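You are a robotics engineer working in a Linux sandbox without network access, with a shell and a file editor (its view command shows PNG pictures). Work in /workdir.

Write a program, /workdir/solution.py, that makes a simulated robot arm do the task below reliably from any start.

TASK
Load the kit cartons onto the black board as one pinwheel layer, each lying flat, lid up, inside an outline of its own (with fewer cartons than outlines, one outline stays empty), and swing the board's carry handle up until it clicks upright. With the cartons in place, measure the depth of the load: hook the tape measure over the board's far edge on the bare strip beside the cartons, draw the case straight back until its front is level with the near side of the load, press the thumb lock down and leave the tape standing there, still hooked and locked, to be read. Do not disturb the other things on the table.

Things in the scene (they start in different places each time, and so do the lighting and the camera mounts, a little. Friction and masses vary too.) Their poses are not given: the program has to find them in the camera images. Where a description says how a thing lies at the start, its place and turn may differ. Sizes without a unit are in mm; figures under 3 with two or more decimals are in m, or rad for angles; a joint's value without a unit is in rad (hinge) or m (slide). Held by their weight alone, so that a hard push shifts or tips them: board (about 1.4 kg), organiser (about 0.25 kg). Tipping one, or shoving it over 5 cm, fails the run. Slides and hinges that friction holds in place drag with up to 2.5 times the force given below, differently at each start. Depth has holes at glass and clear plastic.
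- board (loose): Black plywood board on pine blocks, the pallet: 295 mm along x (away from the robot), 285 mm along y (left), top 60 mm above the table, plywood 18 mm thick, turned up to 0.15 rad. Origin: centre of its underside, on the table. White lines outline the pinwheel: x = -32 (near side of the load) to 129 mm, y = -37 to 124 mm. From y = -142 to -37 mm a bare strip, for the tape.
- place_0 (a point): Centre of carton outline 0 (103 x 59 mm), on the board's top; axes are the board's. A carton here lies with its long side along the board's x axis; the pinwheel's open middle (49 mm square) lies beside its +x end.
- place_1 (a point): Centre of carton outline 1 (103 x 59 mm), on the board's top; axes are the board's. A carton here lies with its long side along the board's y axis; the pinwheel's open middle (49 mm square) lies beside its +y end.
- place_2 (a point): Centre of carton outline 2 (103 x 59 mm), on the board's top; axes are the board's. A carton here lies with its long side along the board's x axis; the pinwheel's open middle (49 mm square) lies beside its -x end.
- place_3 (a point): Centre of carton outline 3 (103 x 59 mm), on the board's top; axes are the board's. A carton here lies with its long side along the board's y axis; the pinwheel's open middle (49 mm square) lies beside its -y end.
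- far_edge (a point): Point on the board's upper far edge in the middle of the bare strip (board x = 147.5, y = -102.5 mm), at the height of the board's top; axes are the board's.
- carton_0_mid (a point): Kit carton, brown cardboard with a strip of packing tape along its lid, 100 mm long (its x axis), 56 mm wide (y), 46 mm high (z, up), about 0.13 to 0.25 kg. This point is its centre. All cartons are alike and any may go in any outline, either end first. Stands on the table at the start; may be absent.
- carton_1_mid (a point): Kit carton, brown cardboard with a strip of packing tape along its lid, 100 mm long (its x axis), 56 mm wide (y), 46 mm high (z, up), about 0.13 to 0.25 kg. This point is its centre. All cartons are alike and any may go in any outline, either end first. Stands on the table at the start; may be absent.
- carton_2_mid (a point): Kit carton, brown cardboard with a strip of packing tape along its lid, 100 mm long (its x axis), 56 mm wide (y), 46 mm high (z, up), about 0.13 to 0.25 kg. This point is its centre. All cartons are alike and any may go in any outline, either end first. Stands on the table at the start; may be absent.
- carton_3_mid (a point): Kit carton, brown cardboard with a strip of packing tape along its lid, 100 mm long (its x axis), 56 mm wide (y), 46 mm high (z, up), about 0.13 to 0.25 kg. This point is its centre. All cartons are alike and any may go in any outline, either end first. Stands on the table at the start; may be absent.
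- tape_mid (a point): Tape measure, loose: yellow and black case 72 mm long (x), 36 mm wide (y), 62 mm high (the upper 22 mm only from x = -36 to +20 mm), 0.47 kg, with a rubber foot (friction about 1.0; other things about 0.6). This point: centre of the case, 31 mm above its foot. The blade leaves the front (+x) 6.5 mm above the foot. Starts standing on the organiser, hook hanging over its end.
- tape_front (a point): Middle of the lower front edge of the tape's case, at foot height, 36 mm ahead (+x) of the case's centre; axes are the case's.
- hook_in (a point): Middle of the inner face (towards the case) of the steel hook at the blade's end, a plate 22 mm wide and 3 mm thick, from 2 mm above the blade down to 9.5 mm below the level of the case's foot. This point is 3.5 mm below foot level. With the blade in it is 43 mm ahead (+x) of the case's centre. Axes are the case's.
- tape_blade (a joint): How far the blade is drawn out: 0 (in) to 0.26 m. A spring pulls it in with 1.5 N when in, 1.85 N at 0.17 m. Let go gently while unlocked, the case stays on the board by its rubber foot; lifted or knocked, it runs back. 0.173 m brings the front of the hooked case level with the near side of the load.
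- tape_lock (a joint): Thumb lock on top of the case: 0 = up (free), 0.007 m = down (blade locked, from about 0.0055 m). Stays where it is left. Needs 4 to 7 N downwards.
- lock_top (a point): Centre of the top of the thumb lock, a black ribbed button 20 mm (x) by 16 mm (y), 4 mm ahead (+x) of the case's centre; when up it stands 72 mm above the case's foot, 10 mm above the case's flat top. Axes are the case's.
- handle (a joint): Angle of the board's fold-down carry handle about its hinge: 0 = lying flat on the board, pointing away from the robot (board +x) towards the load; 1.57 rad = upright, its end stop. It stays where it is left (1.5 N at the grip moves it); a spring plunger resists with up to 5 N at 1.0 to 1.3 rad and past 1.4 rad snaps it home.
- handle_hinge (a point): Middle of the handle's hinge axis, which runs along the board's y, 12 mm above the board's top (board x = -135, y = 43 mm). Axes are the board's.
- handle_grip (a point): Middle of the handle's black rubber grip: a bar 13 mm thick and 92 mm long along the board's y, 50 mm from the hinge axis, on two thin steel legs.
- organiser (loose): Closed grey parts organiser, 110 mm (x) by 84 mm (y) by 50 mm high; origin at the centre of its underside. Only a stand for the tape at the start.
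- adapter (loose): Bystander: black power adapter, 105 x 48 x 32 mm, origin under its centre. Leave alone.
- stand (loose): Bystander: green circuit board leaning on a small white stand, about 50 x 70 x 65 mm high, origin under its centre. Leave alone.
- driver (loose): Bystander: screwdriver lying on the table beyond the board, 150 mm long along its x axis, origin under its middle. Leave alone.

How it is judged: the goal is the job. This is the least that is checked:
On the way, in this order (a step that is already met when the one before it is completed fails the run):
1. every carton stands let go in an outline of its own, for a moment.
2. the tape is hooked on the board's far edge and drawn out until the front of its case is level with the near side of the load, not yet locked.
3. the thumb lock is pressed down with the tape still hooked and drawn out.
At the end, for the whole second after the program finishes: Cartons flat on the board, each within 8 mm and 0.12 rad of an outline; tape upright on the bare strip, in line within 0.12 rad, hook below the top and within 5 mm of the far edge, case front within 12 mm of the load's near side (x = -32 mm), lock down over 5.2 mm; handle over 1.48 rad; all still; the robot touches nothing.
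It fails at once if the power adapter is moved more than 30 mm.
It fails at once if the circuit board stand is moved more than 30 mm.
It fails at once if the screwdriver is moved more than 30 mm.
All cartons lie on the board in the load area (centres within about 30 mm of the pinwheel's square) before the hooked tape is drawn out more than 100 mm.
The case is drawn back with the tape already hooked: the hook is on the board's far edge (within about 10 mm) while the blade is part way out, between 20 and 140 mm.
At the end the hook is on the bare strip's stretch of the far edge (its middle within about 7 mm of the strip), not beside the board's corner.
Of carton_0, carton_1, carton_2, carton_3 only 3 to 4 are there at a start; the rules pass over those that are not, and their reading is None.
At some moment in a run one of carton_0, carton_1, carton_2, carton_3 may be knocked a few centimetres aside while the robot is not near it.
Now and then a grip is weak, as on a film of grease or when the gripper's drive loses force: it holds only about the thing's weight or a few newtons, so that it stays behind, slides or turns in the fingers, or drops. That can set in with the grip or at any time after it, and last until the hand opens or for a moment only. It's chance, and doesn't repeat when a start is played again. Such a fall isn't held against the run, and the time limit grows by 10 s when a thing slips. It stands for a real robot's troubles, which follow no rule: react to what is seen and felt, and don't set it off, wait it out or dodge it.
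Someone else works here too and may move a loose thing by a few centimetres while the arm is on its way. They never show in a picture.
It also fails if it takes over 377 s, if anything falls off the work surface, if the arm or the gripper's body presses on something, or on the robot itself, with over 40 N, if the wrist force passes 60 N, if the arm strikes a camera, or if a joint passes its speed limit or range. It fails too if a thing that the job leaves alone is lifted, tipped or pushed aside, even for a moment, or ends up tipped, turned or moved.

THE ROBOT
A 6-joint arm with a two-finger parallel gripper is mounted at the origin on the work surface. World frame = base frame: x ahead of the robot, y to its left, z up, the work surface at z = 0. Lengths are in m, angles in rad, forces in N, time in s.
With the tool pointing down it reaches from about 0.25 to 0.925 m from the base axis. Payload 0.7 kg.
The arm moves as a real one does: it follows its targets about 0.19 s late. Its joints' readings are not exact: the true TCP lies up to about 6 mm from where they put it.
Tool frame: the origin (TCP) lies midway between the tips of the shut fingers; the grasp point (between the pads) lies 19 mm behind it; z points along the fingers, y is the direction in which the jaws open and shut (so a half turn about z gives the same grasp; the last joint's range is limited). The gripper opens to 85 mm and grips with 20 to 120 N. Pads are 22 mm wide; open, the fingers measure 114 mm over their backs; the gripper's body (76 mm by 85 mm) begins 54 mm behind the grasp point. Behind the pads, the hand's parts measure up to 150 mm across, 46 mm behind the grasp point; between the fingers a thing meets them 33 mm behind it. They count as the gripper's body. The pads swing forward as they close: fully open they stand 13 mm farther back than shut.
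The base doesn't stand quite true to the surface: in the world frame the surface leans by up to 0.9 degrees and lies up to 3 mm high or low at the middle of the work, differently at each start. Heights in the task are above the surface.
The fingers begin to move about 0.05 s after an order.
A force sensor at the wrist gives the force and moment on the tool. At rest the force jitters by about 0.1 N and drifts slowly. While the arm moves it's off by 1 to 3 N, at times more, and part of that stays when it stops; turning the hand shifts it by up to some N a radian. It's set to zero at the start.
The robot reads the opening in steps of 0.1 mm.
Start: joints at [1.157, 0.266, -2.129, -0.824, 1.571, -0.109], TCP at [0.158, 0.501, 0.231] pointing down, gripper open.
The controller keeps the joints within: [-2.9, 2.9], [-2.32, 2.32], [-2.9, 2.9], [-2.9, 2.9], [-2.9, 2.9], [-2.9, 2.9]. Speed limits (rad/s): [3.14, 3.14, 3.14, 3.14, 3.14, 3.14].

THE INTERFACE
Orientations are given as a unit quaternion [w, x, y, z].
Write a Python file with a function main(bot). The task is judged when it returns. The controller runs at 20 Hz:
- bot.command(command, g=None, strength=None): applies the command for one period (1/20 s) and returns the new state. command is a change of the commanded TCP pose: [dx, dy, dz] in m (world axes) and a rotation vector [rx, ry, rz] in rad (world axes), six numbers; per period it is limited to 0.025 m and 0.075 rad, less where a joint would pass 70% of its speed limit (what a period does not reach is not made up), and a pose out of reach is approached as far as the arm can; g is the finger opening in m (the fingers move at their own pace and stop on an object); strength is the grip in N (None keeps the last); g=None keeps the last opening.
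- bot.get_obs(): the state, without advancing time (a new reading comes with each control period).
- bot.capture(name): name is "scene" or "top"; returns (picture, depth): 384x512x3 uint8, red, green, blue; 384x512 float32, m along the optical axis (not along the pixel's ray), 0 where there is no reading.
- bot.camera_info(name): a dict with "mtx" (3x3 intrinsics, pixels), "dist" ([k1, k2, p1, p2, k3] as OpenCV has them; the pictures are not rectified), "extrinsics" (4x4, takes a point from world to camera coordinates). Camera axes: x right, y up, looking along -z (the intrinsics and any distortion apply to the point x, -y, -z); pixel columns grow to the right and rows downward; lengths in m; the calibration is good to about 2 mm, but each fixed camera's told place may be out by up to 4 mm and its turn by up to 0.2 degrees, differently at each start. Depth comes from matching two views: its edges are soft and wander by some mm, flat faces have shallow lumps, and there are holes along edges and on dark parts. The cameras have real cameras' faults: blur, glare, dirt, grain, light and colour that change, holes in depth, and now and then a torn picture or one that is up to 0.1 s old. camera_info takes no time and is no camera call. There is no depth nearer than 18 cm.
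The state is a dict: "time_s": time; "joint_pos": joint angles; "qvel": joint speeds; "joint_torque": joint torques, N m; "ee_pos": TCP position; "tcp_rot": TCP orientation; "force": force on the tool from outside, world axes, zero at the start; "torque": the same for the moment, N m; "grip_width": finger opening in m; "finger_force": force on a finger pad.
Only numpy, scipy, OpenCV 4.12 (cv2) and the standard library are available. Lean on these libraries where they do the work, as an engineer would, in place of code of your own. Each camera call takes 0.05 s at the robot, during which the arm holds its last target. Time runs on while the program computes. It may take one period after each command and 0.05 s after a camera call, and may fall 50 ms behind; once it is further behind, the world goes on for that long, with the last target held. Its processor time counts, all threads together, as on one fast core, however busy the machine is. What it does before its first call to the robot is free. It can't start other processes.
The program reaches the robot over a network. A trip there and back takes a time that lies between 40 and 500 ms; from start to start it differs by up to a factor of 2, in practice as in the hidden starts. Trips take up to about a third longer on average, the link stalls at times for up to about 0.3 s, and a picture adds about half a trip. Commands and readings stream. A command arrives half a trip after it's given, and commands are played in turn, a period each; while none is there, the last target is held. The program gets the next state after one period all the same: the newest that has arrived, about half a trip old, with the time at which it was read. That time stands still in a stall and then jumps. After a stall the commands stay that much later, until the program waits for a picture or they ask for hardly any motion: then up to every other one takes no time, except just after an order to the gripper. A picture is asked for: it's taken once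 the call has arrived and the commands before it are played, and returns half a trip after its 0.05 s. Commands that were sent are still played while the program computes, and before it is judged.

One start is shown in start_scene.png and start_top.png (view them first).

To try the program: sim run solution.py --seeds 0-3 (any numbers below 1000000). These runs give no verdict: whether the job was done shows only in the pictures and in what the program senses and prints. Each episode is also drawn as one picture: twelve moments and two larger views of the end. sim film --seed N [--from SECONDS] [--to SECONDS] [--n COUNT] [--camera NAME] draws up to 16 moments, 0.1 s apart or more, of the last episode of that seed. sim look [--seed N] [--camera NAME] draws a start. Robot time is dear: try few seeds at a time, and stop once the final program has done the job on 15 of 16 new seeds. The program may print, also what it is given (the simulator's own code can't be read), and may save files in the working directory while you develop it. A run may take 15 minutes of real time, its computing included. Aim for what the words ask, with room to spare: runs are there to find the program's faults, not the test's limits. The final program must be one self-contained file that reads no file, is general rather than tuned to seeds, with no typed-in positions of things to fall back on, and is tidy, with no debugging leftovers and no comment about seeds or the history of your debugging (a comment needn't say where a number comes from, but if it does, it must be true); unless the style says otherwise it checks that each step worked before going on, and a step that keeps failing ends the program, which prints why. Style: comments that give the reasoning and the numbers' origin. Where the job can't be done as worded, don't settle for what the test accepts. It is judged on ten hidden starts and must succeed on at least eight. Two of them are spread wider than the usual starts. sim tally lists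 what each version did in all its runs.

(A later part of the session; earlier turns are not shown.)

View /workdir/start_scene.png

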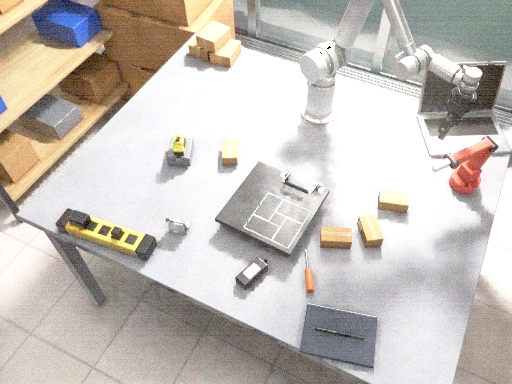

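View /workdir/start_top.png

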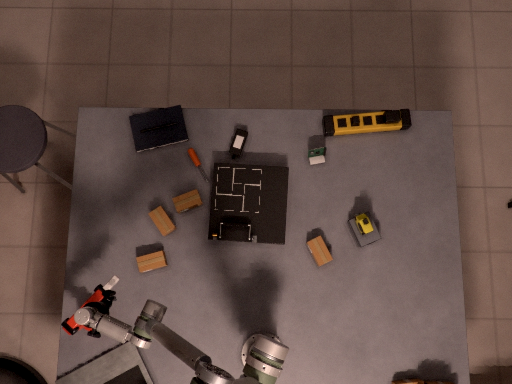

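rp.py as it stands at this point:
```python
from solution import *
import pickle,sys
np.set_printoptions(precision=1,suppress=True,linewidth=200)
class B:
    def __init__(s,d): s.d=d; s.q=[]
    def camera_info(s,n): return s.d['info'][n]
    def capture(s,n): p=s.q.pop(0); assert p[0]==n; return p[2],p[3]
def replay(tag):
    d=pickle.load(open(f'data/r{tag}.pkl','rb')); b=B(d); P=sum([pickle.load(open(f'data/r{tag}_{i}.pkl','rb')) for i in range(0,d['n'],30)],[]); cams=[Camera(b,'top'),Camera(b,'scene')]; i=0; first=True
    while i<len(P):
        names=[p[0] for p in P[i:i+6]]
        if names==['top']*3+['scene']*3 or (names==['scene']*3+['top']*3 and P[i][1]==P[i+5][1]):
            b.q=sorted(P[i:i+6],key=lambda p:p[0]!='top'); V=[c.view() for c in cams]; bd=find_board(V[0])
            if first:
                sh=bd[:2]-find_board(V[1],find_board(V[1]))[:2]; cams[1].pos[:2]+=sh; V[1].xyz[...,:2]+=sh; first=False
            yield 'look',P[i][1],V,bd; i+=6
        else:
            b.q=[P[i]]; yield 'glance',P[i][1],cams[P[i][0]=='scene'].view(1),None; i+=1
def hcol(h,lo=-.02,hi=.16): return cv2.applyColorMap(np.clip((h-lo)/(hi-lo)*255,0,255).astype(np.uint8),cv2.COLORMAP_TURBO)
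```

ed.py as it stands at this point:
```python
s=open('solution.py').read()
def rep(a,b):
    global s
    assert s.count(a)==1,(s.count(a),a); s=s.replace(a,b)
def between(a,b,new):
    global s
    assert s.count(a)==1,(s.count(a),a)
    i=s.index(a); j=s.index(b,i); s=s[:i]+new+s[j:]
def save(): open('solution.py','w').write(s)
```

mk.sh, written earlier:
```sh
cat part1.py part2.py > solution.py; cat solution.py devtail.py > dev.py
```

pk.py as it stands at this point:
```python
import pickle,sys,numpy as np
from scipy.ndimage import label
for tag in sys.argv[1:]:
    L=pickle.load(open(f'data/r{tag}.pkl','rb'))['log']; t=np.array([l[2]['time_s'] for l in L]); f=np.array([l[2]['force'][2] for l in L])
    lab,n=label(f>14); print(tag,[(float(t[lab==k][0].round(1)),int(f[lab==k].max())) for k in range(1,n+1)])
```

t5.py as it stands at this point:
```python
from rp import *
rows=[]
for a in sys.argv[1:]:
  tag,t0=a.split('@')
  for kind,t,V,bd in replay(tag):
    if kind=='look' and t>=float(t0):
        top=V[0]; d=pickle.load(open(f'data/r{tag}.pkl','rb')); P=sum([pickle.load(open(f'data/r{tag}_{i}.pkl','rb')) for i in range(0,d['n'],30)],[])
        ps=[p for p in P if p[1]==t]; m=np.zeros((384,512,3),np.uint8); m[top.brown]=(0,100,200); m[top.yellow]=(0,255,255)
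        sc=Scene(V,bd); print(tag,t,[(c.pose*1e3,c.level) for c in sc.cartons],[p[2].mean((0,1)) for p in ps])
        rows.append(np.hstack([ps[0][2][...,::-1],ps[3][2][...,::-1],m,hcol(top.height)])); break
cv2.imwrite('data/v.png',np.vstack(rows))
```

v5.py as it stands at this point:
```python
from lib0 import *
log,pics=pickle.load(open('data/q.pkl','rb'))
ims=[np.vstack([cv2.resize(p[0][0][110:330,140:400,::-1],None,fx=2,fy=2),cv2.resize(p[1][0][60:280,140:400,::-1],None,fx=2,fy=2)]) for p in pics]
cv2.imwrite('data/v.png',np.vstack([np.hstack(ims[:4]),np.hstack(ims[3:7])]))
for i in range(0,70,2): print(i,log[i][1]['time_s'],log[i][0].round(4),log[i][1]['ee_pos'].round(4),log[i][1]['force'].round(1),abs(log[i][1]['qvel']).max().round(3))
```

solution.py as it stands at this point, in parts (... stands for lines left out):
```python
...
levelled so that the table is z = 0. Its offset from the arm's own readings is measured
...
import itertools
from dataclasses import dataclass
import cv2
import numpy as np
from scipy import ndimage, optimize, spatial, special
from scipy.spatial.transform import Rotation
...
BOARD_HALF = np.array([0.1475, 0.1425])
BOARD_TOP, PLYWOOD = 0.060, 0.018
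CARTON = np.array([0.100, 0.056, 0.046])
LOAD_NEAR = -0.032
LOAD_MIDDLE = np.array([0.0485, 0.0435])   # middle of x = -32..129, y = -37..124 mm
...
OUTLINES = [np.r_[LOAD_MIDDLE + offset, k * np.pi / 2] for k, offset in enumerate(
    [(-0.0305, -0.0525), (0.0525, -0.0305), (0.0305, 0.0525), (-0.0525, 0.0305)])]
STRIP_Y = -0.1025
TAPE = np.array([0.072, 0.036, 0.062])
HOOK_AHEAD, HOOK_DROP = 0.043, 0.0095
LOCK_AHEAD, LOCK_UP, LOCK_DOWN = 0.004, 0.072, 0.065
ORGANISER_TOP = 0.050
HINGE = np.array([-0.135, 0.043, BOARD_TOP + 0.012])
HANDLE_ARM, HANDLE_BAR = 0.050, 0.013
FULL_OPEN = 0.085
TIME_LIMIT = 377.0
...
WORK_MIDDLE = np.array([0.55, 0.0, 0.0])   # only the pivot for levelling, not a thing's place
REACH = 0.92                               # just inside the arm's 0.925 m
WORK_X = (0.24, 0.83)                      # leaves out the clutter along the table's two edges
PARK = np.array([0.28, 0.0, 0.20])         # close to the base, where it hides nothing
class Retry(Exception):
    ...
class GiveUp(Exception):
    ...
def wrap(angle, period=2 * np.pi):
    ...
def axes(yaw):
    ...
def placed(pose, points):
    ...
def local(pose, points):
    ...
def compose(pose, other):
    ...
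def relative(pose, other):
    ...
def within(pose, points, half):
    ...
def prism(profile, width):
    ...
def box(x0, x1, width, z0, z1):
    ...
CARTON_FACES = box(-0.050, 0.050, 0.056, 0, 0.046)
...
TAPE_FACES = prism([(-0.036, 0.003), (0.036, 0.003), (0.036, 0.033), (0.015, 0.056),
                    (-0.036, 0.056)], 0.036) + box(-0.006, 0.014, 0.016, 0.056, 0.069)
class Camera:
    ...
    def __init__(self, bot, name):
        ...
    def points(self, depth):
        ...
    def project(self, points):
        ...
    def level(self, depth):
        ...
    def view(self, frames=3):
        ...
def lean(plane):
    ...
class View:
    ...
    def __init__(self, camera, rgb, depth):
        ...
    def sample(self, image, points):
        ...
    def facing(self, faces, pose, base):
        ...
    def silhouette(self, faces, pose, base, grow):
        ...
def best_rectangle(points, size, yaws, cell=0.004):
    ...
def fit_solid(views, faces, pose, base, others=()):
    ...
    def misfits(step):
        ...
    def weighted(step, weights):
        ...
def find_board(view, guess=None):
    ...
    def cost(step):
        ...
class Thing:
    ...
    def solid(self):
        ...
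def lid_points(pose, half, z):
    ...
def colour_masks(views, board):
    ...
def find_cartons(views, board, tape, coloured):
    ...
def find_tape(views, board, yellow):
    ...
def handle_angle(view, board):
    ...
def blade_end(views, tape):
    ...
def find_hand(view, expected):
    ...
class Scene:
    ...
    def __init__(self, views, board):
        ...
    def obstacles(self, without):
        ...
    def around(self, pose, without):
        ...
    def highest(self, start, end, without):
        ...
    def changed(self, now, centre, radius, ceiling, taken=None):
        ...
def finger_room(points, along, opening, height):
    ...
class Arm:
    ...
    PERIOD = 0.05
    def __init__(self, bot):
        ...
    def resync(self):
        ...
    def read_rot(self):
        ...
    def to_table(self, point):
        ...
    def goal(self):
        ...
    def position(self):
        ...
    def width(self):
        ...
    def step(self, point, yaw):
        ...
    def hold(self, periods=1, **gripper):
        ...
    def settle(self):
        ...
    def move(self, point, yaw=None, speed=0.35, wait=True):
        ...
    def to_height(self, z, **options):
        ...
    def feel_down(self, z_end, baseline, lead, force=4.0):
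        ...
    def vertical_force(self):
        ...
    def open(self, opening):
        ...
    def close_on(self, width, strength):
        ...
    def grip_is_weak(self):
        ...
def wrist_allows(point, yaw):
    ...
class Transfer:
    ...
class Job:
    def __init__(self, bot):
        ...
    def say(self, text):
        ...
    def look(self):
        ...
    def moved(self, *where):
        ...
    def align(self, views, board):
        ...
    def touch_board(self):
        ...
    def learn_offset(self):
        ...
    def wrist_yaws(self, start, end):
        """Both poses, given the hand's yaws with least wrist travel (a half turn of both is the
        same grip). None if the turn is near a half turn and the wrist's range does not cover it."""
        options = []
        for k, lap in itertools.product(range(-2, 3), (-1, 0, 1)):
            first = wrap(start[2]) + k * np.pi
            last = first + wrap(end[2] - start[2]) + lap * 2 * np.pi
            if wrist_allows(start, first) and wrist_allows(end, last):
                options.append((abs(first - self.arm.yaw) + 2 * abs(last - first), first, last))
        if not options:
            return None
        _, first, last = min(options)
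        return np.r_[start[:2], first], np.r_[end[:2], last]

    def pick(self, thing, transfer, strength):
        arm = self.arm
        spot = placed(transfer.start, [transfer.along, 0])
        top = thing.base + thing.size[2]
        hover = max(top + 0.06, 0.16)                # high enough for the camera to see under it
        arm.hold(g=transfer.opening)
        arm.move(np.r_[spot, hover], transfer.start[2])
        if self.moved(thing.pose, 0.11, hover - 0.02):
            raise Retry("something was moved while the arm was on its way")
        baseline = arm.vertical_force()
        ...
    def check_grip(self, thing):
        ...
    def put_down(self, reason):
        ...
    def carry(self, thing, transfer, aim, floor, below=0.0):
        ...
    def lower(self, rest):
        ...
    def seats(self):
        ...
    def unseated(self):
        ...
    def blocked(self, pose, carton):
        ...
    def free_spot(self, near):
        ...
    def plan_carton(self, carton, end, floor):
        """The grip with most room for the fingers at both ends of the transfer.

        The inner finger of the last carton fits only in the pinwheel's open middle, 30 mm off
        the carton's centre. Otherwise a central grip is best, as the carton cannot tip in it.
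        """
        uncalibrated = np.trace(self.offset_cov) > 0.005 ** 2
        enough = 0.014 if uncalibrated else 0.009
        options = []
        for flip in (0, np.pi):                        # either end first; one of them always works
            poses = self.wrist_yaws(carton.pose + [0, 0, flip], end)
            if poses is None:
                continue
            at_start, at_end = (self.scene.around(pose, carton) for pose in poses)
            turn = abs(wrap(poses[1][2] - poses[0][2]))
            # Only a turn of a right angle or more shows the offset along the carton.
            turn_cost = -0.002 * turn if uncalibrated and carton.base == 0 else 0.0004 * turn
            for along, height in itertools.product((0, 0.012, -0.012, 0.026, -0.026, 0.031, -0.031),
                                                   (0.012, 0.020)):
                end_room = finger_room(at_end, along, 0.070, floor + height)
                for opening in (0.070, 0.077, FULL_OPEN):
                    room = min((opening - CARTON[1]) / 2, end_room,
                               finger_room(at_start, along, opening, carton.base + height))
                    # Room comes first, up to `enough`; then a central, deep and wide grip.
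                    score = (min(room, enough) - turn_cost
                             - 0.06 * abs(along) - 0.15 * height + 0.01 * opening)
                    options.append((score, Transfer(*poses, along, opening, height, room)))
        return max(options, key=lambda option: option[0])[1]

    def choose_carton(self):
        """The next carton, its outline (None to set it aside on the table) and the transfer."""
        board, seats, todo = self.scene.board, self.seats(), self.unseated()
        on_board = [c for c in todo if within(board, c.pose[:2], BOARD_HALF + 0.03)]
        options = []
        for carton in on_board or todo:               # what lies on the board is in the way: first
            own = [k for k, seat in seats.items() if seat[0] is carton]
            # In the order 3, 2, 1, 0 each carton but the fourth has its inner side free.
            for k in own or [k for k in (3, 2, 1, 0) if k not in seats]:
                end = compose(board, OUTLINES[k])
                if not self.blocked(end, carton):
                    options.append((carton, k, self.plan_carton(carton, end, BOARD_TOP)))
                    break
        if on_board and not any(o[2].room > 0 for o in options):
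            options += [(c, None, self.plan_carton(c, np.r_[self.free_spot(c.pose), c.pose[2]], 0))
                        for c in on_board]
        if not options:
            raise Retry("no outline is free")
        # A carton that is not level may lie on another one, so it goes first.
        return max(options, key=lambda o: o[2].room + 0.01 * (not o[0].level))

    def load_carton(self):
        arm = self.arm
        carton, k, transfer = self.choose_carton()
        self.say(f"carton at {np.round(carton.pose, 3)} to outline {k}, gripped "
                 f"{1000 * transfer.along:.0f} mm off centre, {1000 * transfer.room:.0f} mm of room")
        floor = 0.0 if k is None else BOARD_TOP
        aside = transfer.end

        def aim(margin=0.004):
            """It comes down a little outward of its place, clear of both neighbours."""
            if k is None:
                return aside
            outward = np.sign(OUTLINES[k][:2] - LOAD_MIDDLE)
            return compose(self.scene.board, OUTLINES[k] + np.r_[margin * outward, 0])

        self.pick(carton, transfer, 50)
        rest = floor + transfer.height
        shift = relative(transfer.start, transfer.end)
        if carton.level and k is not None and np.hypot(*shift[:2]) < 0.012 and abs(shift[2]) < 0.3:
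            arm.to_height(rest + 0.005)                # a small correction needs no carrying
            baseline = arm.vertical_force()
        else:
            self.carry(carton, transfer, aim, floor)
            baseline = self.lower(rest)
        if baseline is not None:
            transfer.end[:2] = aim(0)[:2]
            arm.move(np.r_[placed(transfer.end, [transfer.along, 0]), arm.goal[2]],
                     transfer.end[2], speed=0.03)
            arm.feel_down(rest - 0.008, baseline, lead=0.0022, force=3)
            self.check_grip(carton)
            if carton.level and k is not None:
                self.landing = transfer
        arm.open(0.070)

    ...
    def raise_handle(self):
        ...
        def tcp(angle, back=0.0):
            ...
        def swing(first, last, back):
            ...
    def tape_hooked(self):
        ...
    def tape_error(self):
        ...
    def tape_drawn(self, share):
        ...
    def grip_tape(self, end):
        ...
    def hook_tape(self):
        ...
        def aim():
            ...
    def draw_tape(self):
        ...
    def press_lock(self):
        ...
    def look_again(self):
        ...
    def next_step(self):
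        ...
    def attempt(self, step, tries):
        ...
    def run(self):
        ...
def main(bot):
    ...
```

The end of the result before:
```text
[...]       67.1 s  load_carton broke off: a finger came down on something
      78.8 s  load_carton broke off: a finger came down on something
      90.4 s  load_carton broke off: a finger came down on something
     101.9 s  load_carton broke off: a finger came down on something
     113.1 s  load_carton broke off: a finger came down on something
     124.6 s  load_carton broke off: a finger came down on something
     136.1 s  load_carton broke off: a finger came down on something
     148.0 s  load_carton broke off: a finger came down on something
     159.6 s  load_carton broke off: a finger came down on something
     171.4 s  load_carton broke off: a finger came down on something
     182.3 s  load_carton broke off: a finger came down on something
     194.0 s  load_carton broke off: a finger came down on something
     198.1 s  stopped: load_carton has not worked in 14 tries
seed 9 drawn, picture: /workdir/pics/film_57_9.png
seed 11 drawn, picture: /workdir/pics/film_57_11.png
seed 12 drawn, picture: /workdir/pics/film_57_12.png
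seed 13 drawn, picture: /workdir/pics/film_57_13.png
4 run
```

```bash
cd /workdir; grep -A22 "seed 13:" out3.txt | cut -c1-220; cat > t8.py <<'E'
from rp import *
rows=[]
for a in sys.argv[1:]:
  tag,t0=a.split('@')
  for kind,t,V,bd in replay(tag):
    if kind=='look' and t>=float(t0):
        top=V[0]; d=pickle.load(open(f'data/r{tag}.pkl','rb')); P=sum([pickle.load(open(f'data/r{tag}_{i}.pkl','rb')) for i in range(0,d['n'],30)],[])
        ps=[p for p in P if p[1]==t]; sc=Scene(V,bd); print(tag,t,[(c.pose*1e3,c.level,c.base) for c in sc.things]); row=[]
        for v,im in((V[0],ps[0][2][...,::-1]),(V[1],ps[3][2][...,::-1]),(V[0],hcol(top.height))):
            u0,v0=v.camera.project(np.r_[bd[:2],.06]).astype(int)-[80,65]
            im=cv2.resize(im[v0:v0+130,u0:u0+160],None,fx=4,fy=4,interpolation=cv2.INTER_CUBIC)
            for th in sc.things: cv2.polylines(im,[np.int32((v.camera.project(placed(th.pose,np.array([(1,1,1),(-1,1,1),(-1,-1,1),(1,-1,1)])*th.size*[.5,.5,1]+[0,0,th.base]))-[u0,v0]+.5)*4)],True,(0,255,0) if th.level else (255,0,255))
            row.append(im)
        rows.append(np.hstack(row)); break
cv2.imwrite('data/v.png',np.vstack(rows))
E
python3 t8.py 32401@55 32401@68 47907@33
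```

View /workdir/data/v.png

```text
seed 13: ran (200.57 s, 11.01 s of it while the program computed)
  peaks (forces smoothed over 0.04 s; joint_speed as a share of its limit): {'wrist_N': 37.77, 'joint_speed': 0.46}; upsets: ['carton_0 was moved 32 mm at 6.8 s', 'carton_0 knocked at 57.1 s']
  printed:
    tag 32401
       4.4 s  hand sighted; hand-eye offset [-1.9 -3.2 -0.1] mm
      11.5 s  touched the board +0.9 mm from where it was seen
      15.0 s     -> load_carton seats {} n=4 lvl=TTTT handle 0.00 board [ 5.672e-01  4.000e-04 -7.060e-02] tape [-0.173  -0.3811 -0.0129] True blade None
      15.0 s  carton at [0.61  0.265 0.159] to outline 3, gripped 0 mm off centre, 15 mm of room
      36.2 s  carton landed [0.4 0.6] mm from its aim; hand-eye offset now [-2.2 -3.5  0.8] mm
      36.2 s     -> load_carton seats {3: (1.1, 0.003)} n=4 lvl=TTTT handle 0.00 board [ 5.683e-01  5.000e-04 -7.310e-02] tape [-0.1733 -0.3817 -0.0191] True blade None
      36.2 s  carton at [ 0.508 -0.305  0.218] to outline 2, gripped 0 mm off centre, 15 mm of room
      59.3 s  carton landed [-85.4 -15.4] mm from its aim; hand-eye offset now [-2.2 -3.5  0.8] mm
      59.3 s     -> load_carton seats {3: (1.4, 0.005)} n=4 lvl=TFTT handle 0.00 board [ 5.684e-01  4.000e-04 -7.540e-02] tape [-0.1724 -0.3819 -0.0127] True blade None
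      59.3 s  carton at [0.653 0.16  2.94 ] to outline 2, gripped 0 mm off centre, -6 mm of room
      67.1 s  load_carton broke off: a finger came down on something
      71.3 s     -> load_carton seats {3: (1.5, 0.006)} n=4 lvl=TFTT handle 0.00 board [ 5.685e-01  5.000e-04 -7.540e-02] tape [-0.1724 -0.3821 -0.0135] True blade None
      71.3 s  carton at [0.662 0.164 3.08 ] to outline 2, gripped 0 mm off centre, -6 mm of room
      78.8 s  load_carton broke off: a finger came down on something
      83.0 s     -> load_carton seats {3: (1.6, 0.008)} n=4 lvl=TFTT handle 0.00 board [ 5.684e-01  4.000e-04 -7.560e-02] tape [-0.1724 -0.3822 -0.0154] True blade None
      83.0 s  carton at [0.653 0.164 3.01 ] to outline 2, gripped 0 mm off centre, -7 mm of room
      90.4 s  load_carton broke off: a finger came down on something
      94.6 s     -> load_carton seats {3: (1.3, 0.003)} n=4 lvl=TFTT handle 0.00 board [ 5.683e-01  5.000e-04 -7.450e-02] tape [-0.1725 -0.3819 -0.0137] True blade None
      94.6 s  carton at [0.654 0.164 3.01 ] to outline 2, gripped 0 mm off centre, -7 mm of room
32401 57.775 [(array([ 568.7,   75.1, 4641.9]), np.True_, 0.06), (array([ 653.2,  160. , 2940. ]), np.False_, np.float64(0.01217039166663482)), (array([ 504.8,  361.9, 1930. ]), np.True_, 0.0), (array([408.7, 489.4, 406.2]), np.True_, 0.0), (array([ 367.8, -367.4, 6195.2]), np.True_, 0.05)]
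32401 69.7167 [(array([ 568.6,   75.1, 4643.3]), np.True_, 0.06), (array([ 661.8,  163.8, 3080. ]), np.False_, np.float64(0.014135760282112782)), (array([ 504.8,  362. , 1927.6]), np.True_, 0.0), (array([408.8, 489.4, 405.3]), np.True_, 0.0), (array([ 367.8, -367.6, 6194.3]), np.True_, 0.05)]
47907 33.5167 [(array([ 613.9,  110.4, 1488.8]), np.True_, 0.06), (array([ 503. ,  263.3, 1963.5]), np.True_, 0.0), (array([ 465.3,  536.8, 2788.2]), np.True_, 0.0), (array([ 383.6, -241.9, 1175.2]), np.True_, 0.0), (array([ 349.5,  413.3, -101.3]), np.True_, 0.05)]
```

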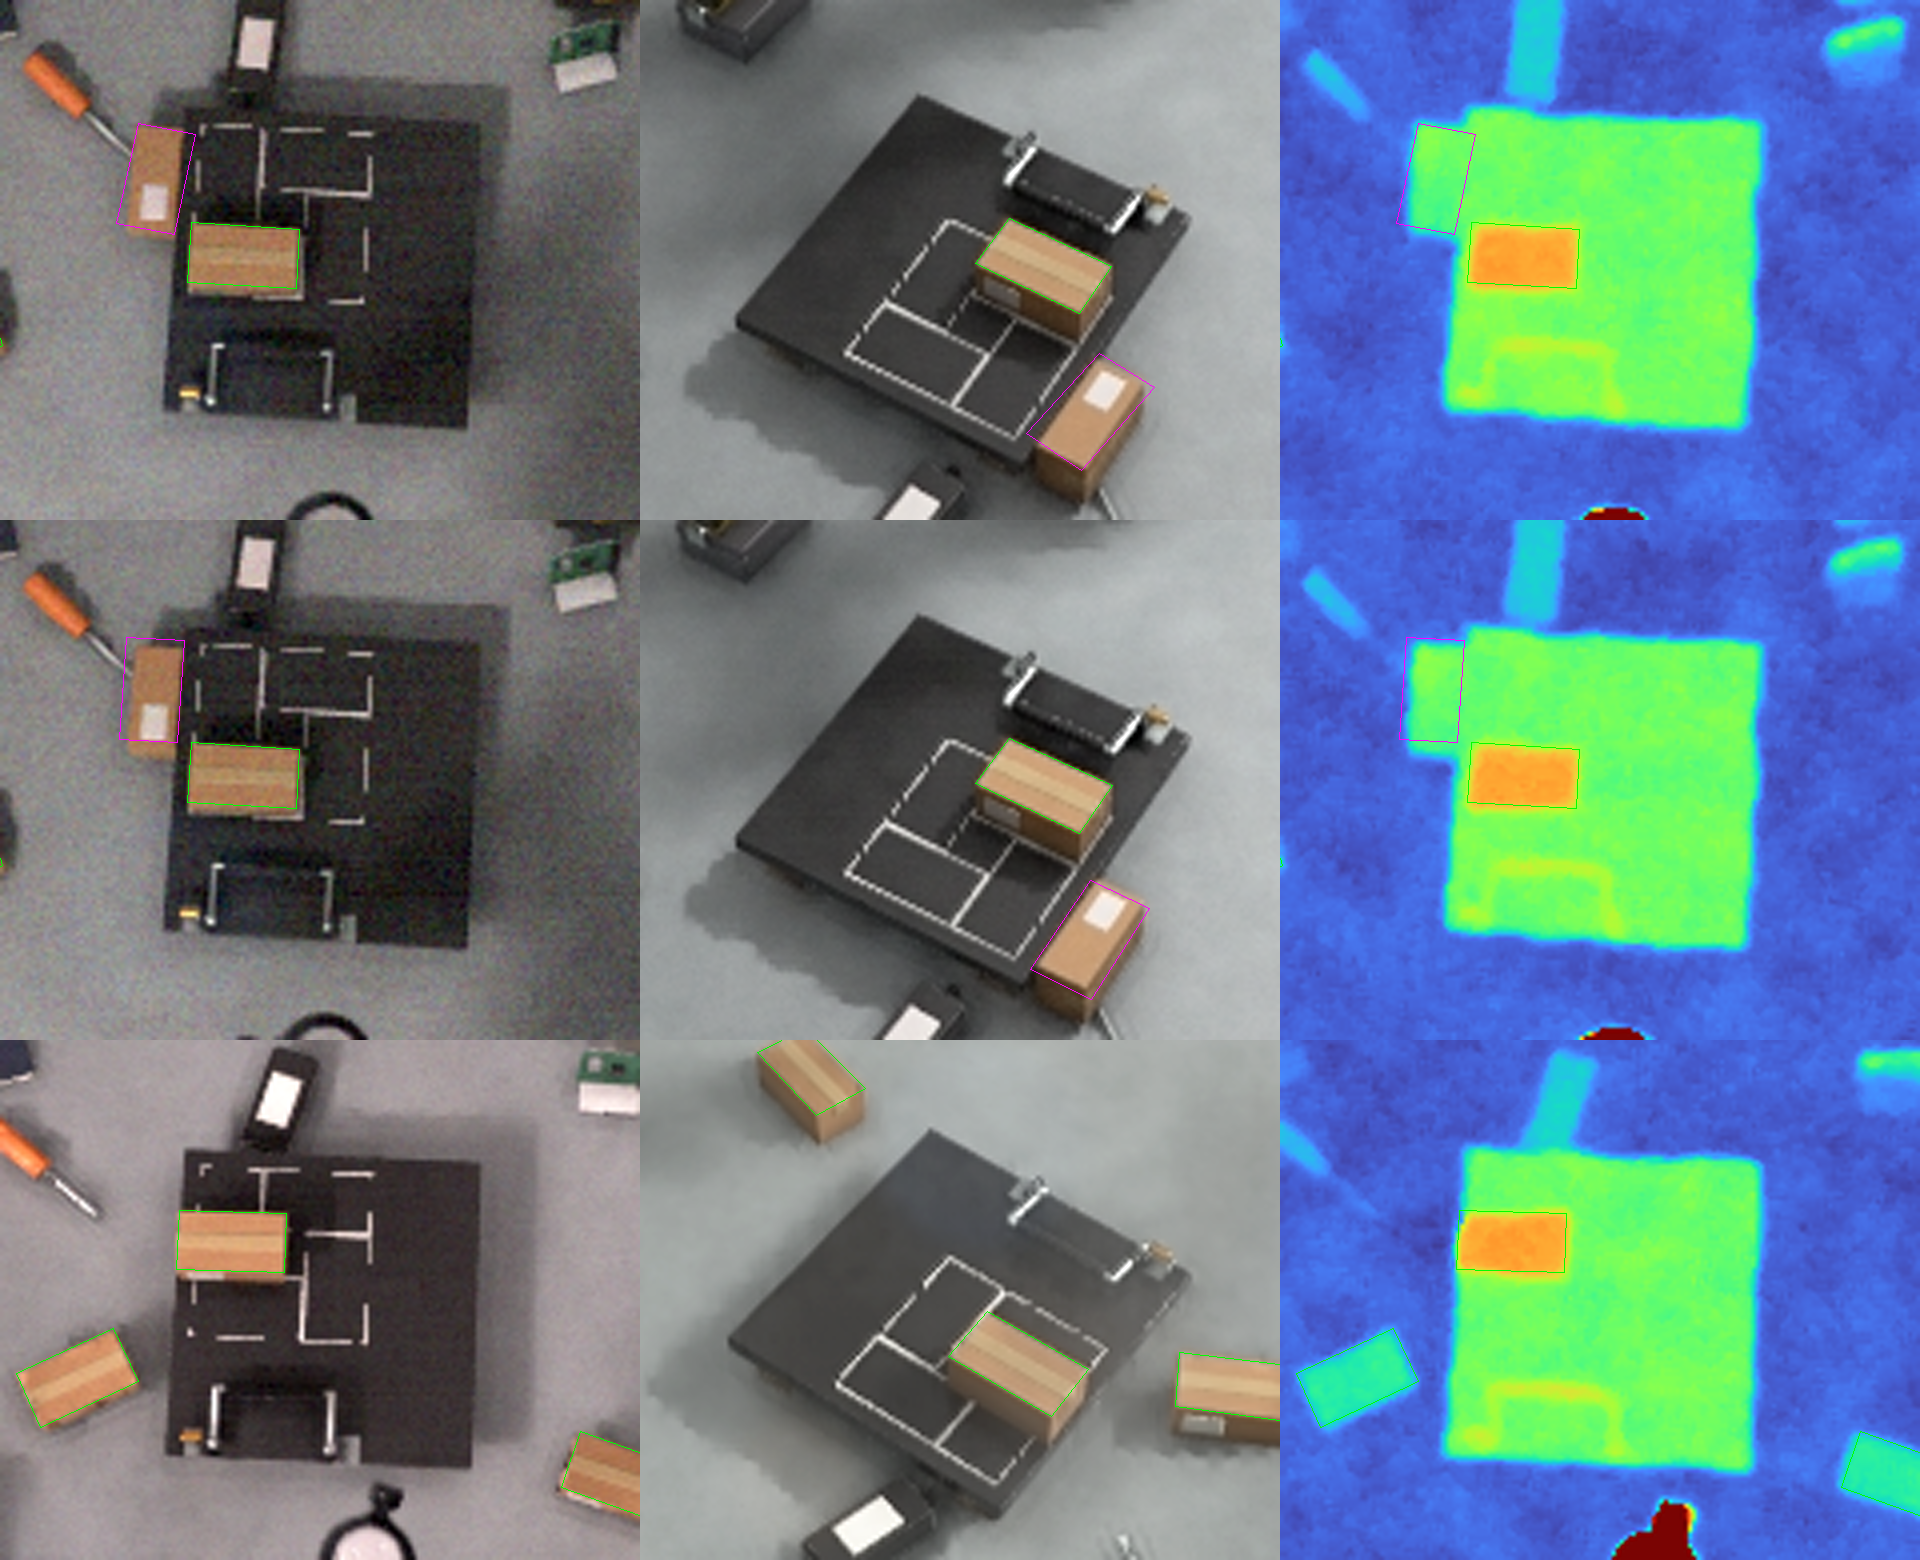

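```bash
cd /workdir; cat > e7.py <<'E'
from ed import *
between("        on_board = [c for c in todo","    def load_carton",'''        options = []
        for carton in todo:
            own = [k for k, seat in seats.items() if seat[0] is carton]
            # In this order each carton but the fourth has its inner side free for a finger, and
            # the two outlines along the board's edges, where a knock can topple it, come last.
            ends = {k: compose(board, OUTLINES[k]) for k in own or (0, 3, 2, 1)
                    if own or k not in seats}
            free = [k for k in ends if not self.blocked(ends[k], carton)]
            if free:
                options.append((carton, free[0], self.plan_carton(carton, ends[free[0]], BOARD_TOP)))
        options = [o for o in options if o[2].room > 0]
        if not options:                                # hemmed in: take one out of the way
            options = [(c, None, self.plan_carton(c, np.r_[self.free_spot(c.pose), c.pose[2]], 0))
                       for c in todo]
            options = [o for o in options if o[2].room > -0.002]
        if not options:
            raise GiveUp("a carton lies where the fingers have no room to grip it")
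        # What lies on the board is in the way of the others, and a leaning one may be on top.
        return max(options, key=lambda o: (o[0].base > 0.02, not o[0].level, o[2].room))

''')
save()
E
python3 e7.py; sh mk.sh; cat > droptail.py <<'E'

_mv=Arm.move; _rng=np.random.default_rng(); _left={'c':3,'t':1}
def _move(self,point,yaw=None,speed=0.35,wait=True):
    kind='c' if self.width>.045 else 't'
    if speed==0.3 and _left[kind]>0 and self.width>.03:
        _left[kind]-=1; start=self.goal; frac=_rng.uniform(.15,.9); st=self.step; done=[]
        def step(p,y):
            st(p,y)
            if not done and np.linalg.norm((p-start)[:2])>frac*np.linalg.norm((point-start)[:2]):
                done.append(self.obs['time_s']); print('DROP',kind,round(frac,2),p.round(3),self.obs['time_s']); self.obs=self.bot.command(np.zeros(6),g=self.width+.004)
        self.step=step; _mv(self,point,yaw,speed,wait); del self.step; self.hold(14,g=0.0); return
    _mv(self,point,yaw,speed,wait)
Arm.move=_move
E
cat dev.py droptail.py > drop.py; sim run drop.py --seeds 20-23 > out4.txt; cut -c1-190 out4.txt | grep -v "landed\|sighted\|touched the"
```

```text
seed 20: ran (228.3 s, 10.0 s of it while the program computed)
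  peaks (forces smoothed over 0.04 s; joint_speed as a share of its limit): {'wrist_N': 35.81, 'joint_speed': 0.4}; upsets: ['carton_0 was moved 26 mm at 17.6 s']
  printed:
    tag 4616
      14.6 s     -> load_carton seats {} n=3 lvl=TTT handle 0.02 board [ 0.5537 -0.0078  0.009 ] tape [ 0.0192 -0.2638  0.4246] True blade None
      14.6 s  carton at [0.564 0.293 2.709] to outline 0, gripped 0 mm off centre, 15 mm of room
      19.4 s  load_carton broke off: something was moved while the arm was on its way
      23.7 s     -> load_carton seats {} n=3 lvl=TTT handle 0.01 board [ 0.5535 -0.0078  0.0063] tape [ 0.0203 -0.2637  0.4306] True blade None
      23.7 s  carton at [0.543 0.308 2.704] to outline 0, gripped 0 mm off centre, 15 mm of room
    DROP c 0.72 [0.561 0.067 0.113] 35.825
      37.9 s  load_carton broke off: it slipped in the fingers
      41.3 s     -> load_carton seats {} n=3 lvl=TTT handle 0.03 board [ 0.5552 -0.0074  0.0064] tape [ 0.0186 -0.2641  0.4342] True blade None
      41.3 s  carton at [0.566 0.078 0.787] to outline 0, gripped 0 mm off centre, 15 mm of room
    DROP c 0.69 [0.568 0.007 0.113] 50.6
      51.8 s  load_carton broke off: it slipped in the fingers
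      55.2 s     -> load_carton seats {} n=3 lvl=TTT handle 0.03 board [ 0.5554 -0.0075  0.0061] tape [ 0.0183 -0.264   0.4291] True blade None
      55.2 s  carton at [0.571 0.013 0.233] to outline 0, gripped 0 mm off centre, 15 mm of room
    DROP c 0.83 [ 0.57  -0.016  0.113] 65.95
      67.0 s  load_carton broke off: it slipped in the fingers
      70.3 s     -> load_carton seats {0: (7.4, 0.099)} n=3 lvl=TTT handle 0.00 board [ 0.5551 -0.0075  0.0061] tape [ 0.0187 -0.264   0.4299] True blade None
      70.3 s  carton at [ 0.576 -0.01   0.105] to outline 0, gripped 0 mm off centre, 15 mm of room
      85.4 s     -> load_carton seats {0: (0.6, 0.003)} n=3 lvl=TTT handle 0.01 board [ 0.5554 -0.0075  0.0063] tape [ 0.0183 -0.2641  0.4345] True blade None
      85.4 s  carton at [0.385 0.235 1.296] to outline 3, gripped 0 mm off centre, 15 mm of room
     108.5 s     -> load_carton seats {0: (0.9, 0.005), 3: (1.5, 0.003)} n=3 lvl=TTT handle 0.06 board [ 0.5555 -0.0075  0.0068] tape [ 0.0181 -0.2641  0.4326] True blade None
     108.5 s  carton at [ 0.312 -0.398  2.586] to outline 2, gripped 0 mm off centre, 15 mm of room
     132.0 s     -> load_carton seats {0: (0.7, 0.004), 2: (4.7, 0.014), 3: (2.0, 0.02)} n=3 lvl=TTT handle 0.03 board [ 0.5558 -0.0074  0.0037] tape [ 0.0206 -0.2637  0.4766] True blade Non
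     132.0 s  carton at [0.63  0.09  3.159] to outline 2, gripped 0 mm off centre, 15 mm of room
     146.9 s     -> raise_handle seats {0: (1.4, 0.0), 2: (0.7, 0.008), 3: (2.4, 0.016)} n=3 lvl=TTT handle 0.04 board [ 0.5561 -0.0074  0.0022] tape [ 0.0205 -0.2637  0.4742] True blade Non
     163.7 s     -> hook_tape seats {0: (1.3, 0.001), 2: (0.9, 0.007), 3: (2.3, 0.002)} n=3 lvl=TTT handle 1.60 board [ 5.6e-01 -7.5e-03 -3.0e-04] tape [ 0.0176 -0.2635  0.4871] True blade N
     163.7 s  tape at [ 0.577 -0.271  0.487] to the far edge
    DROP t 0.48 [ 0.626 -0.191  0.164] 173.55
     174.9 s  hook_tape broke off: it slipped in the fingers
     178.5 s     -> hook_tape seats {0: (1.2, 0.003), 2: (0.8, 0.004), 3: (2.1, 0.001)} n=3 lvl=TTT handle 1.59 board [ 5.6e-01 -7.6e-03 -4.0e-04] tape [ 0.0413 -0.1752 -0.2396] True blade N
     178.5 s  tape at [ 0.601 -0.183  6.043] to the far edge
     186.3 s  hook_tape broke off: a finger came down on something
     190.3 s     -> hook_tape seats {0: (1.3, 0.003), 2: (0.8, 0.002), 3: (2.2, 0.002)} n=3 lvl=TTT handle 1.60 board [ 5.6e-01 -7.5e-03 -2.0e-04] tape [ 0.0413 -0.1752 -0.2409] True blade N
     190.3 s  tape at [ 0.601 -0.183  6.042] to the far edge
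     198.4 s  hook_tape broke off: a finger came down on something
     202.3 s     -> hook_tape seats {0: (1.3, 0.001), 2: (0.9, 0.004), 3: (2.1, 0.001)} n=3 lvl=TTT handle 1.60 board [ 5.6e-01 -7.6e-03 -4.0e-04] tape [ 0.0414 -0.1752 -0.2413] True blade N
     202.3 s  tape at [ 0.601 -0.183  6.041] to the far edge
     210.2 s  hook_tape broke off: a finger came down on something
     214.2 s     -> hook_tape seats {0: (1.6, 0.002), 2: (0.7, 0.006), 3: (2.3, 0.004)} n=3 lvl=TTT handle 1.59 board [ 5.6e-01 -7.5e-03 -2.0e-04] tape [ 0.0412 -0.1753 -0.2405] True blade N
     214.2 s  tape at [ 0.601 -0.183  6.042] to the far edge
     222.3 s  hook_tape broke off: a finger came down on something
     226.3 s     -> hook_tape seats {0: (1.9, 0.004), 2: (1.0, 0.006), 3: (2.4, 0.002)} n=3 lvl=TTT handle 1.60 board [ 5.6e-01 -7.5e-03 -2.0e-04] tape [ 0.0411 -0.1752 -0.242 ] True blade N
     226.3 s  stopped: hook_tape has not worked in 5 tries
seed 21: ran (214.82 s, 9.9 s of it while the program computed)
  peaks (forces smoothed over 0.04 s; joint_speed as a share of its limit): {'wrist_N': 22.64, 'joint_speed': 0.53}; upsets: ['carton_0 knocked at 44.6 s']
  printed:
    tag 85620
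      14.5 s     -> load_carton seats {} n=3 lvl=TTT handle 0.27 board [ 0.5541 -0.0368 -0.1239] tape [-0.0761  0.2354 -0.1568] True blade None
      14.5 s  carton at [ 0.477 -0.344  1.337] to outline 0, gripped 0 mm off centre, 15 mm of room
    DROP c 0.55 [ 0.53  -0.172  0.123] 26.025
      27.9 s  load_carton broke off: it slipped in the fingers
      31.3 s     -> load_carton seats {} n=3 lvl=FTT handle 0.24 board [ 0.5541 -0.0368 -0.124 ] tape [-0.0761  0.2354 -0.1571] True blade None
      31.3 s  carton at [ 0.485 -0.231  0.07 ] to outline 0, gripped -31 mm off centre, 10 mm of room
      41.6 s  load_carton broke off: the fingers closed to 45 mm, not on the thing's width
      45.4 s     -> load_carton seats {} n=3 lvl=FTT handle 0.25 board [ 0.5541 -0.0368 -0.1241] tape [-0.0761  0.2354 -0.1563] True blade None
      45.4 s  carton at [ 0.486 -0.228  0.   ] to outline 0, gripped -12 mm off centre, 7 mm of room
      55.5 s  load_carton broke off: the fingers closed to 46 mm, not on the thing's width
      59.3 s     -> load_carton seats {} n=3 lvl=FTT handle 0.21 board [ 0.5541 -0.0368 -0.1238] tape [-0.0761  0.2354 -0.1544] True blade None
      59.3 s  carton at [ 0.486 -0.226  0.   ] to outline 0, gripped -31 mm off centre, 7 mm of room
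      69.6 s  load_carton broke off: the fingers closed to 45 mm, not on the thing's width
      73.3 s     -> load_carton seats {} n=3 lvl=FTT handle 0.28 board [ 0.5541 -0.0368 -0.124 ] tape [-0.0761  0.2354 -0.1543] True blade None
      73.3 s  carton at [ 0.487 -0.225  0.   ] to outline 0, gripped -31 mm off centre, 5 mm of room
      83.3 s  load_carton broke off: the fingers closed to 45 mm, not on the thing's width
      87.1 s     -> load_carton seats {} n=3 lvl=FTT handle 0.26 board [ 0.5541 -0.0368 -0.1238] tape [-0.0761  0.2353 -0.1554] True blade None
      87.1 s  carton at [ 0.488 -0.222  0.   ] to outline 0, gripped -31 mm off centre, 3 mm of room
      97.0 s  load_carton broke off: the fingers closed to 45 mm, not on the thing's width
     100.7 s     -> load_carton seats {} n=3 lvl=FTT handle 0.23 board [ 0.5541 -0.0368 -0.1242] tape [-0.0761  0.2353 -0.1542] True blade None
     100.7 s  carton at [ 0.488 -0.22   0.   ] to outline 0, gripped -31 mm off centre, 1 mm of room
     108.5 s  load_carton broke off: a finger came down on something
     112.2 s     -> load_carton seats {} n=3 lvl=FTT handle 0.25 board [ 0.5542 -0.0361 -0.1262] tape [-0.0766  0.2345 -0.1502] True blade None
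     112.2 s  carton at [ 0.488 -0.221  0.   ] to outline 0, gripped -31 mm off centre, 2 mm of room
     122.4 s  load_carton broke off: the fingers closed to 45 mm, not on the thing's width
     126.2 s     -> load_carton seats {} n=3 lvl=FTT handle 0.24 board [ 0.5541 -0.036  -0.1263] tape [-0.0766  0.2344 -0.1516] True blade None
     126.2 s  carton at [ 0.489 -0.221  0.   ] to outline 0, gripped -31 mm off centre, 3 mm of room
     136.4 s  load_carton broke off: the fingers closed to 45 mm, not on the thing's width
     140.1 s     -> load_carton seats {} n=3 lvl=FTT handle 0.23 board [ 0.5541 -0.036  -0.1263] tape [-0.0766  0.2344 -0.1527] True blade None
     140.1 s  carton at [0.436 0.392 1.034] to outline 0, gripped 0 mm off centre, 15 mm of room
    DROP c 0.54 [0.509 0.144 0.154] 152.65
     154.7 s  load_carton broke off: it slipped in the fingers
     158.0 s     -> load_carton seats {} n=3 lvl=FFT handle 0.24 board [ 0.5541 -0.0361 -0.1254] tape [-0.0771  0.2349 -0.0855] True blade None
     158.0 s  carton at [0.519 0.142 3.08 ] to outline 0, gripped 31 mm off centre, 1 mm of room
     167.6 s  load_carton broke off: the fingers closed to 51 mm, not on the thing's width
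     171.3 s     -> load_carton seats {} n=3 lvl=FFT handle 0.27 board [ 0.5541 -0.0364 -0.1235] tape [-0.0762  0.2351 -0.1382] True blade None
     171.3 s  carton at [ 0.489 -0.219  0.   ] to outline 0, gripped -31 mm off centre, 0 mm of room
     178.3 s  load_carton broke off: a finger came down on something
     182.1 s     -> load_carton seats {} n=3 lvl=FFT handle 0.26 board [ 0.5541 -0.0363 -0.1235] tape [-0.0762  0.235  -0.1347] True blade None
     182.1 s  carton at [ 0.351 -0.303  1.35 ] to outline 0, gripped 0 mm off centre, 15 mm of room
    DROP c 0.24 [ 0.407 -0.237  0.123] 193.0417
     195.3 s  load_carton broke off: it slipped in the fingers
     198.8 s     -> load_carton seats {} n=3 lvl=FFF handle 0.26 board [ 0.5541 -0.0364 -0.1236] tape [-0.0762  0.2351 -0.1341] True blade None
     198.8 s  carton at [ 0.386 -0.254  2.1  ] to outline 0, gripped -31 mm off centre, 11 mm of room
     209.1 s  load_carton broke off: the fingers closed to 46 mm, not on the thing's width
     212.9 s     -> load_carton seats {} n=3 lvl=FFF handle 0.26 board [ 0.5541 -0.0364 -0.1236] tape [-0.0762  0.2351 -0.1363] True blade None
     212.9 s  stopped: load_carton has not worked in 14 tries
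seed 22: ran (228.82 s, 9.03 s of it while the program computed)
  peaks (forces smoothed over 0.04 s; joint_speed as a share of its limit): {'wrist_N': 25.35, 'joint_speed': 0.53}
  printed:
    tag 15193
      13.9 s     -> load_carton seats {} n=4 lvl=TTTT handle 0.11 board [ 0.557  -0.0193  0.0416] tape [-0.134   0.2523 -0.0546] True blade None
      13.9 s  carton at [0.656 0.212 1.442] to outline 0, gripped 0 mm off centre, 15 mm of room
    DROP c 0.37 [0.622 0.115 0.115] 26.275
      28.4 s  load_carton broke off: it slipped in the fingers
      31.6 s     -> load_carton seats {} n=4 lvl=TFTT handle 0.12 board [ 0.557  -0.0193  0.0411] tape [-0.134   0.2521 -0.053 ] True blade None
      31.6 s  carton at [0.573 0.246 1.89 ] to outline 0, gripped 0 mm off centre, 15 mm of room
    DROP c 0.59 [0.572 0.076 0.118] 44.0417
      45.6 s  load_carton broke off: it slipped in the fingers
      48.8 s     -> load_carton seats {} n=4 lvl=TTTT handle 0.09 board [ 0.5587 -0.019   0.041 ] tape [-0.1361  0.252  -0.055 ] True blade None
      48.8 s  carton at [0.571 0.087 2.602] to outline 0, gripped 0 mm off centre, 15 mm of room
    DROP c 0.25 [0.572 0.05  0.118] 57.725
      59.1 s  load_carton broke off: it slipped in the fingers
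      62.3 s     -> load_carton seats {} n=4 lvl=TTTT handle 0.12 board [ 0.5588 -0.0189  0.0416] tape [-0.1359  0.2519 -0.0547] True blade None
      62.3 s  carton at [0.575 0.055 2.734] to outline 0, gripped 0 mm off centre, 15 mm of room
      80.3 s     -> load_carton seats {0: (2.3, 0.012)} n=4 lvl=TTTT handle 0.11 board [ 0.5588 -0.0186  0.0432] tape [-0.1355  0.2521 -0.0555] True blade None
      80.3 s  carton at [ 0.597 -0.311  2.23 ] to outline 3, gripped 0 mm off centre, 15 mm of room
     103.0 s     -> load_carton seats {0: (2.6, 0.011), 3: (2.3, 0.011)} n=4 lvl=TTTT handle 0.11 board [ 0.5589 -0.019   0.0419] tape [-0.1359  0.2519 -0.0554] True blade None
     103.0 s  carton at [0.448 0.353 1.778] to outline 2, gripped 0 mm off centre, 15 mm of room
     125.7 s     -> load_carton seats {0: (2.9, 0.017), 2: (0.9, 0.02), 3: (2.3, 0.02)} n=4 lvl=TTTT handle 0.10 board [ 0.5586 -0.0193  0.0379] tape [-0.1367  0.252  -0.0561] True blade Non
     125.7 s  carton at [ 0.377 -0.406  0.372] to outline 1, gripped 31 mm off centre, 9 mm of room
     148.4 s     -> raise_handle seats {0: (3.0, 0.023), 1: (1.2, 0.004), 2: (0.7, 0.018), 3: (2.4, 0.018)} n=4 lvl=TTTT handle 0.09 board [ 0.5585 -0.0193  0.0375] tape [-0.1364  0.2519 -0.
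     163.7 s     -> hook_tape seats {0: (3.2, 0.017), 1: (1.3, 0.002), 2: (0.7, 0.016), 3: (2.1, 0.018)} n=4 lvl=TTTT handle 1.59 board [ 0.5587 -0.0191  0.0376] tape [-0.1366  0.2516 -0.054
     163.7 s  tape at [ 0.413  0.227 -0.016] to the far edge
    DROP t 0.74 [ 0.614 -0.035  0.179] 174.4
     176.0 s  hook_tape broke off: it slipped in the fingers
     179.2 s     -> load_carton seats {1: (1.9, 0.018), 2: (0.6, 0.014), 3: (12.4, 0.013)} n=3 lvl=TTT handle 1.59 board [ 0.5586 -0.0191  0.0381] tape [ 0.0454 -0.0127 -0.0259] False blade 
     179.2 s  carton at [0.552 0.042 4.764] to outline 3, gripped 26 mm off centre, 4 mm of room
     203.5 s     -> load_carton seats {1: (2.1, 0.014), 2: (0.4, 0.014), 3: (10.3, 0.006)} n=3 lvl=TTT handle 1.63 board [ 0.5587 -0.019   0.0397] tape [ 0.0453 -0.013  -0.0284] False blade 
     203.5 s  carton at [0.552 0.065 4.746] to outline 3, gripped 31 mm off centre, 2 mm of room
     219.6 s     -> look_again seats {1: (1.9, 0.017), 2: (0.5, 0.017), 3: (1.6, 0.011)} n=3 lvl=TTT handle 1.55 board [ 0.5587 -0.019   0.0383] tape [ 0.0453 -0.0128 -0.0262] False blade [ 
     219.6 s  look_again broke off: 3 of 4 cartons are seen, and the tape is seen
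     221.4 s     -> look_again seats {1: (1.8, 0.019), 2: (0.7, 0.018), 3: (1.6, 0.005)} n=3 lvl=TTT handle 1.63 board [ 0.5586 -0.0191  0.0367] tape [ 0.0453 -0.0125 -0.0379] False blade [ 
     221.4 s  look_again broke off: 3 of 4 cartons are seen, and the tape is seen
     223.2 s     -> look_again seats {1: (1.9, 0.018), 2: (0.6, 0.016), 3: (1.8, 0.006)} n=3 lvl=TTT handle 1.56 board [ 0.5587 -0.0191  0.0378] tape [ 0.0454 -0.0125 -0.0314] False blade [ 
     223.2 s  look_again broke off: 3 of 4 cartons are seen, and the tape is seen
     225.0 s     -> look_again seats {1: (1.8, 0.017), 2: (0.5, 0.016), 3: (1.7, 0.006)} n=3 lvl=TTT handle 1.59 board [ 0.5587 -0.0191  0.0382] tape [ 0.0455 -0.0124 -0.0427] False blade [ 
     225.0 s  look_again broke off: 3 of 4 cartons are seen, and the tape is seen
     227.0 s     -> look_again seats {1: (1.9, 0.017), 2: (0.6, 0.015), 3: (1.7, 0.009)} n=3 lvl=TTT handle 1.55 board [ 0.5586 -0.019   0.0376] tape [ 0.0453 -0.0128 -0.0333] False blade [ 
     227.0 s  stopped: look_again has not worked in 4 tries
seed 23: ran (180.3 s, 10.28 s of it while the program computed)
  peaks (forces smoothed over 0.04 s; joint_speed as a share of its limit): {'wrist_N': 21.21, 'joint_speed': 0.5}; upsets: ['carton_3 knocked at 36.3 s', 'carton_0 was moved 27 mm at 74.4 s
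  printed:
    tag 9958
      13.9 s     -> load_carton seats {} n=4 lvl=TTTT handle 0.21 board [ 0.5614  0.044  -0.1195] tape [-0.172   0.4312  0.739 ] True blade None
      13.9 s  carton at [ 0.659  0.289 -0.045] to outline 0, gripped 0 mm off centre, 15 mm of room
    DROP c 0.85 [0.584 0.06  0.121] 25.1
      26.3 s  load_carton broke off: it slipped in the fingers
      29.5 s     -> load_carton seats {0: (20.9, 0.177)} n=4 lvl=TTTT handle 0.19 board [ 0.5625  0.0445 -0.1197] tape [-0.1731  0.4307  0.7392] True blade None
      29.5 s  carton at [0.583 0.054 2.845] to outline 0, gripped 0 mm off centre, 15 mm of room
    DROP c 0.24 [0.581 0.046 0.121] 38.3417
      39.5 s  load_carton broke off: it slipped in the fingers
      42.7 s     -> load_carton seats {0: (19.5, 0.128)} n=4 lvl=TTTT handle 0.19 board [ 0.5625  0.0445 -0.1199] tape [-0.1732  0.4306  0.7404] True blade None
      42.7 s  carton at [0.585 0.052 2.894] to outline 0, gripped 0 mm off centre, 15 mm of room
    DROP c 0.79 [0.577 0.034 0.12 ] 51.4417
      52.4 s  load_carton broke off: it slipped in the fingers
      55.7 s     -> load_carton seats {0: (8.9, 0.07)} n=4 lvl=TTTT handle 0.18 board [ 0.5625  0.0445 -0.1196] tape [-0.1732  0.4307  0.7392] True blade None
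      55.7 s  carton at [ 0.581  0.042 -0.19 ] to outline 0, gripped 0 mm off centre, 15 mm of room
      70.3 s     -> load_carton seats {0: (1.0, 0.007)} n=4 lvl=TTTT handle 0.18 board [ 0.5625  0.0444 -0.1196] tape [-0.1731  0.4307  0.74  ] True blade None
      70.3 s  carton at [ 0.609 -0.22   2.971] to outline 3, gripped 0 mm off centre, 15 mm of room
      91.7 s     -> load_carton seats {0: (1.0, 0.012), 3: (1.7, 0.003)} n=4 lvl=TTTT handle 0.18 board [ 0.5625  0.0443 -0.1198] tape [-0.1732  0.4308  0.7394] True blade None
      91.7 s  carton at [0.481 0.292 0.305] to outline 2, gripped 0 mm off centre, 15 mm of room
     113.5 s     -> load_carton seats {0: (1.0, 0.015), 2: (1.8, 0.002), 3: (2.3, 0.007)} n=4 lvl=TTTT handle 0.19 board [ 0.5627  0.0442 -0.1225] tape [-0.1746  0.4305  0.7415] True blade N
     113.5 s  carton at [ 0.42  -0.346  2.681] to outline 1, gripped -31 mm off centre, 11 mm of room
     136.3 s     -> raise_handle seats {0: (1.2, 0.011), 1: (0.6, 0.0), 2: (2.0, 0.012), 3: (2.5, 0.008)} n=4 lvl=TTTT handle 0.15 board [ 0.5628  0.0442 -0.1226] tape [-0.1748  0.4304  0.74
     152.2 s     -> hook_tape seats {0: (1.8, 0.008), 1: (0.5, 0.001), 2: (2.2, 0.009), 3: (2.1, 0.004)} n=4 lvl=TTTT handle 1.57 board [ 0.565   0.0435 -0.1217] tape [-0.1766  0.431   0.742
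     152.2 s  tape at [0.442 0.493 0.62 ] to the far edge
    DROP t 0.33 [0.519 0.299 0.164] 163.3
     166.1 s  hook_tape broke off: it slipped in the fingers
     169.4 s     -> hook_tape seats {0: (1.2, 0.009), 1: (0.5, 0.001), 2: (2.1, 0.007), 3: (2.2, 0.004)} n=4 lvl=TTTT handle 1.59 board [ 0.5651  0.0434 -0.1216] tape [-0.0654  0.2046  2.736
     169.4 s  hook_tape broke off: the tape is not standing on its foot
     171.6 s     -> hook_tape seats {0: (1.3, 0.01), 1: (0.5, 0.001), 2: (2.0, 0.012), 3: (2.3, 0.005)} n=4 lvl=TTTT handle 1.55 board [ 0.5652  0.0435 -0.1226] tape [-0.0653  0.2046  2.7256
     171.6 s  hook_tape broke off: the tape is not standing on its foot
     173.8 s     -> hook_tape seats {0: (1.2, 0.009), 1: (0.5, 0.0), 2: (2.1, 0.011), 3: (2.2, 0.004)} n=4 lvl=TTTT handle 1.58 board [ 0.5651  0.0435 -0.122 ] tape [-0.0651  0.2047  2.7237]
     173.8 s  hook_tape broke off: the tape is not standing on its foot
     176.1 s     -> hook_tape seats {0: (1.3, 0.009), 1: (0.6, 0.002), 2: (2.0, 0.011), 3: (2.4, 0.006)} n=4 lvl=TTTT handle 1.60 board [ 0.5652  0.0434 -0.1226] tape [-0.0704  0.2077  0.469
     176.1 s  hook_tape broke off: the tape is not standing on its foot
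     178.2 s     -> hook_tape seats {0: (1.4, 0.01), 1: (0.5, 0.001), 2: (2.1, 0.01), 3: (2.2, 0.005)} n=4 lvl=TTTT handle 1.58 board [ 0.565   0.0435 -0.1221] tape [-0.0741  0.2067 -2.727 ]
     178.2 s  stopped: hook_tape has not worked in 5 tries
seed 20 drawn, picture: /workdir/pics/film_61_20.png
seed 21 drawn, picture: /workdir/pics/film_61_21.png
seed 22 drawn, picture: /workdir/pics/film_61_22.png
seed 23 drawn, picture: /workdir/pics/film_61_23.png
4 run
```

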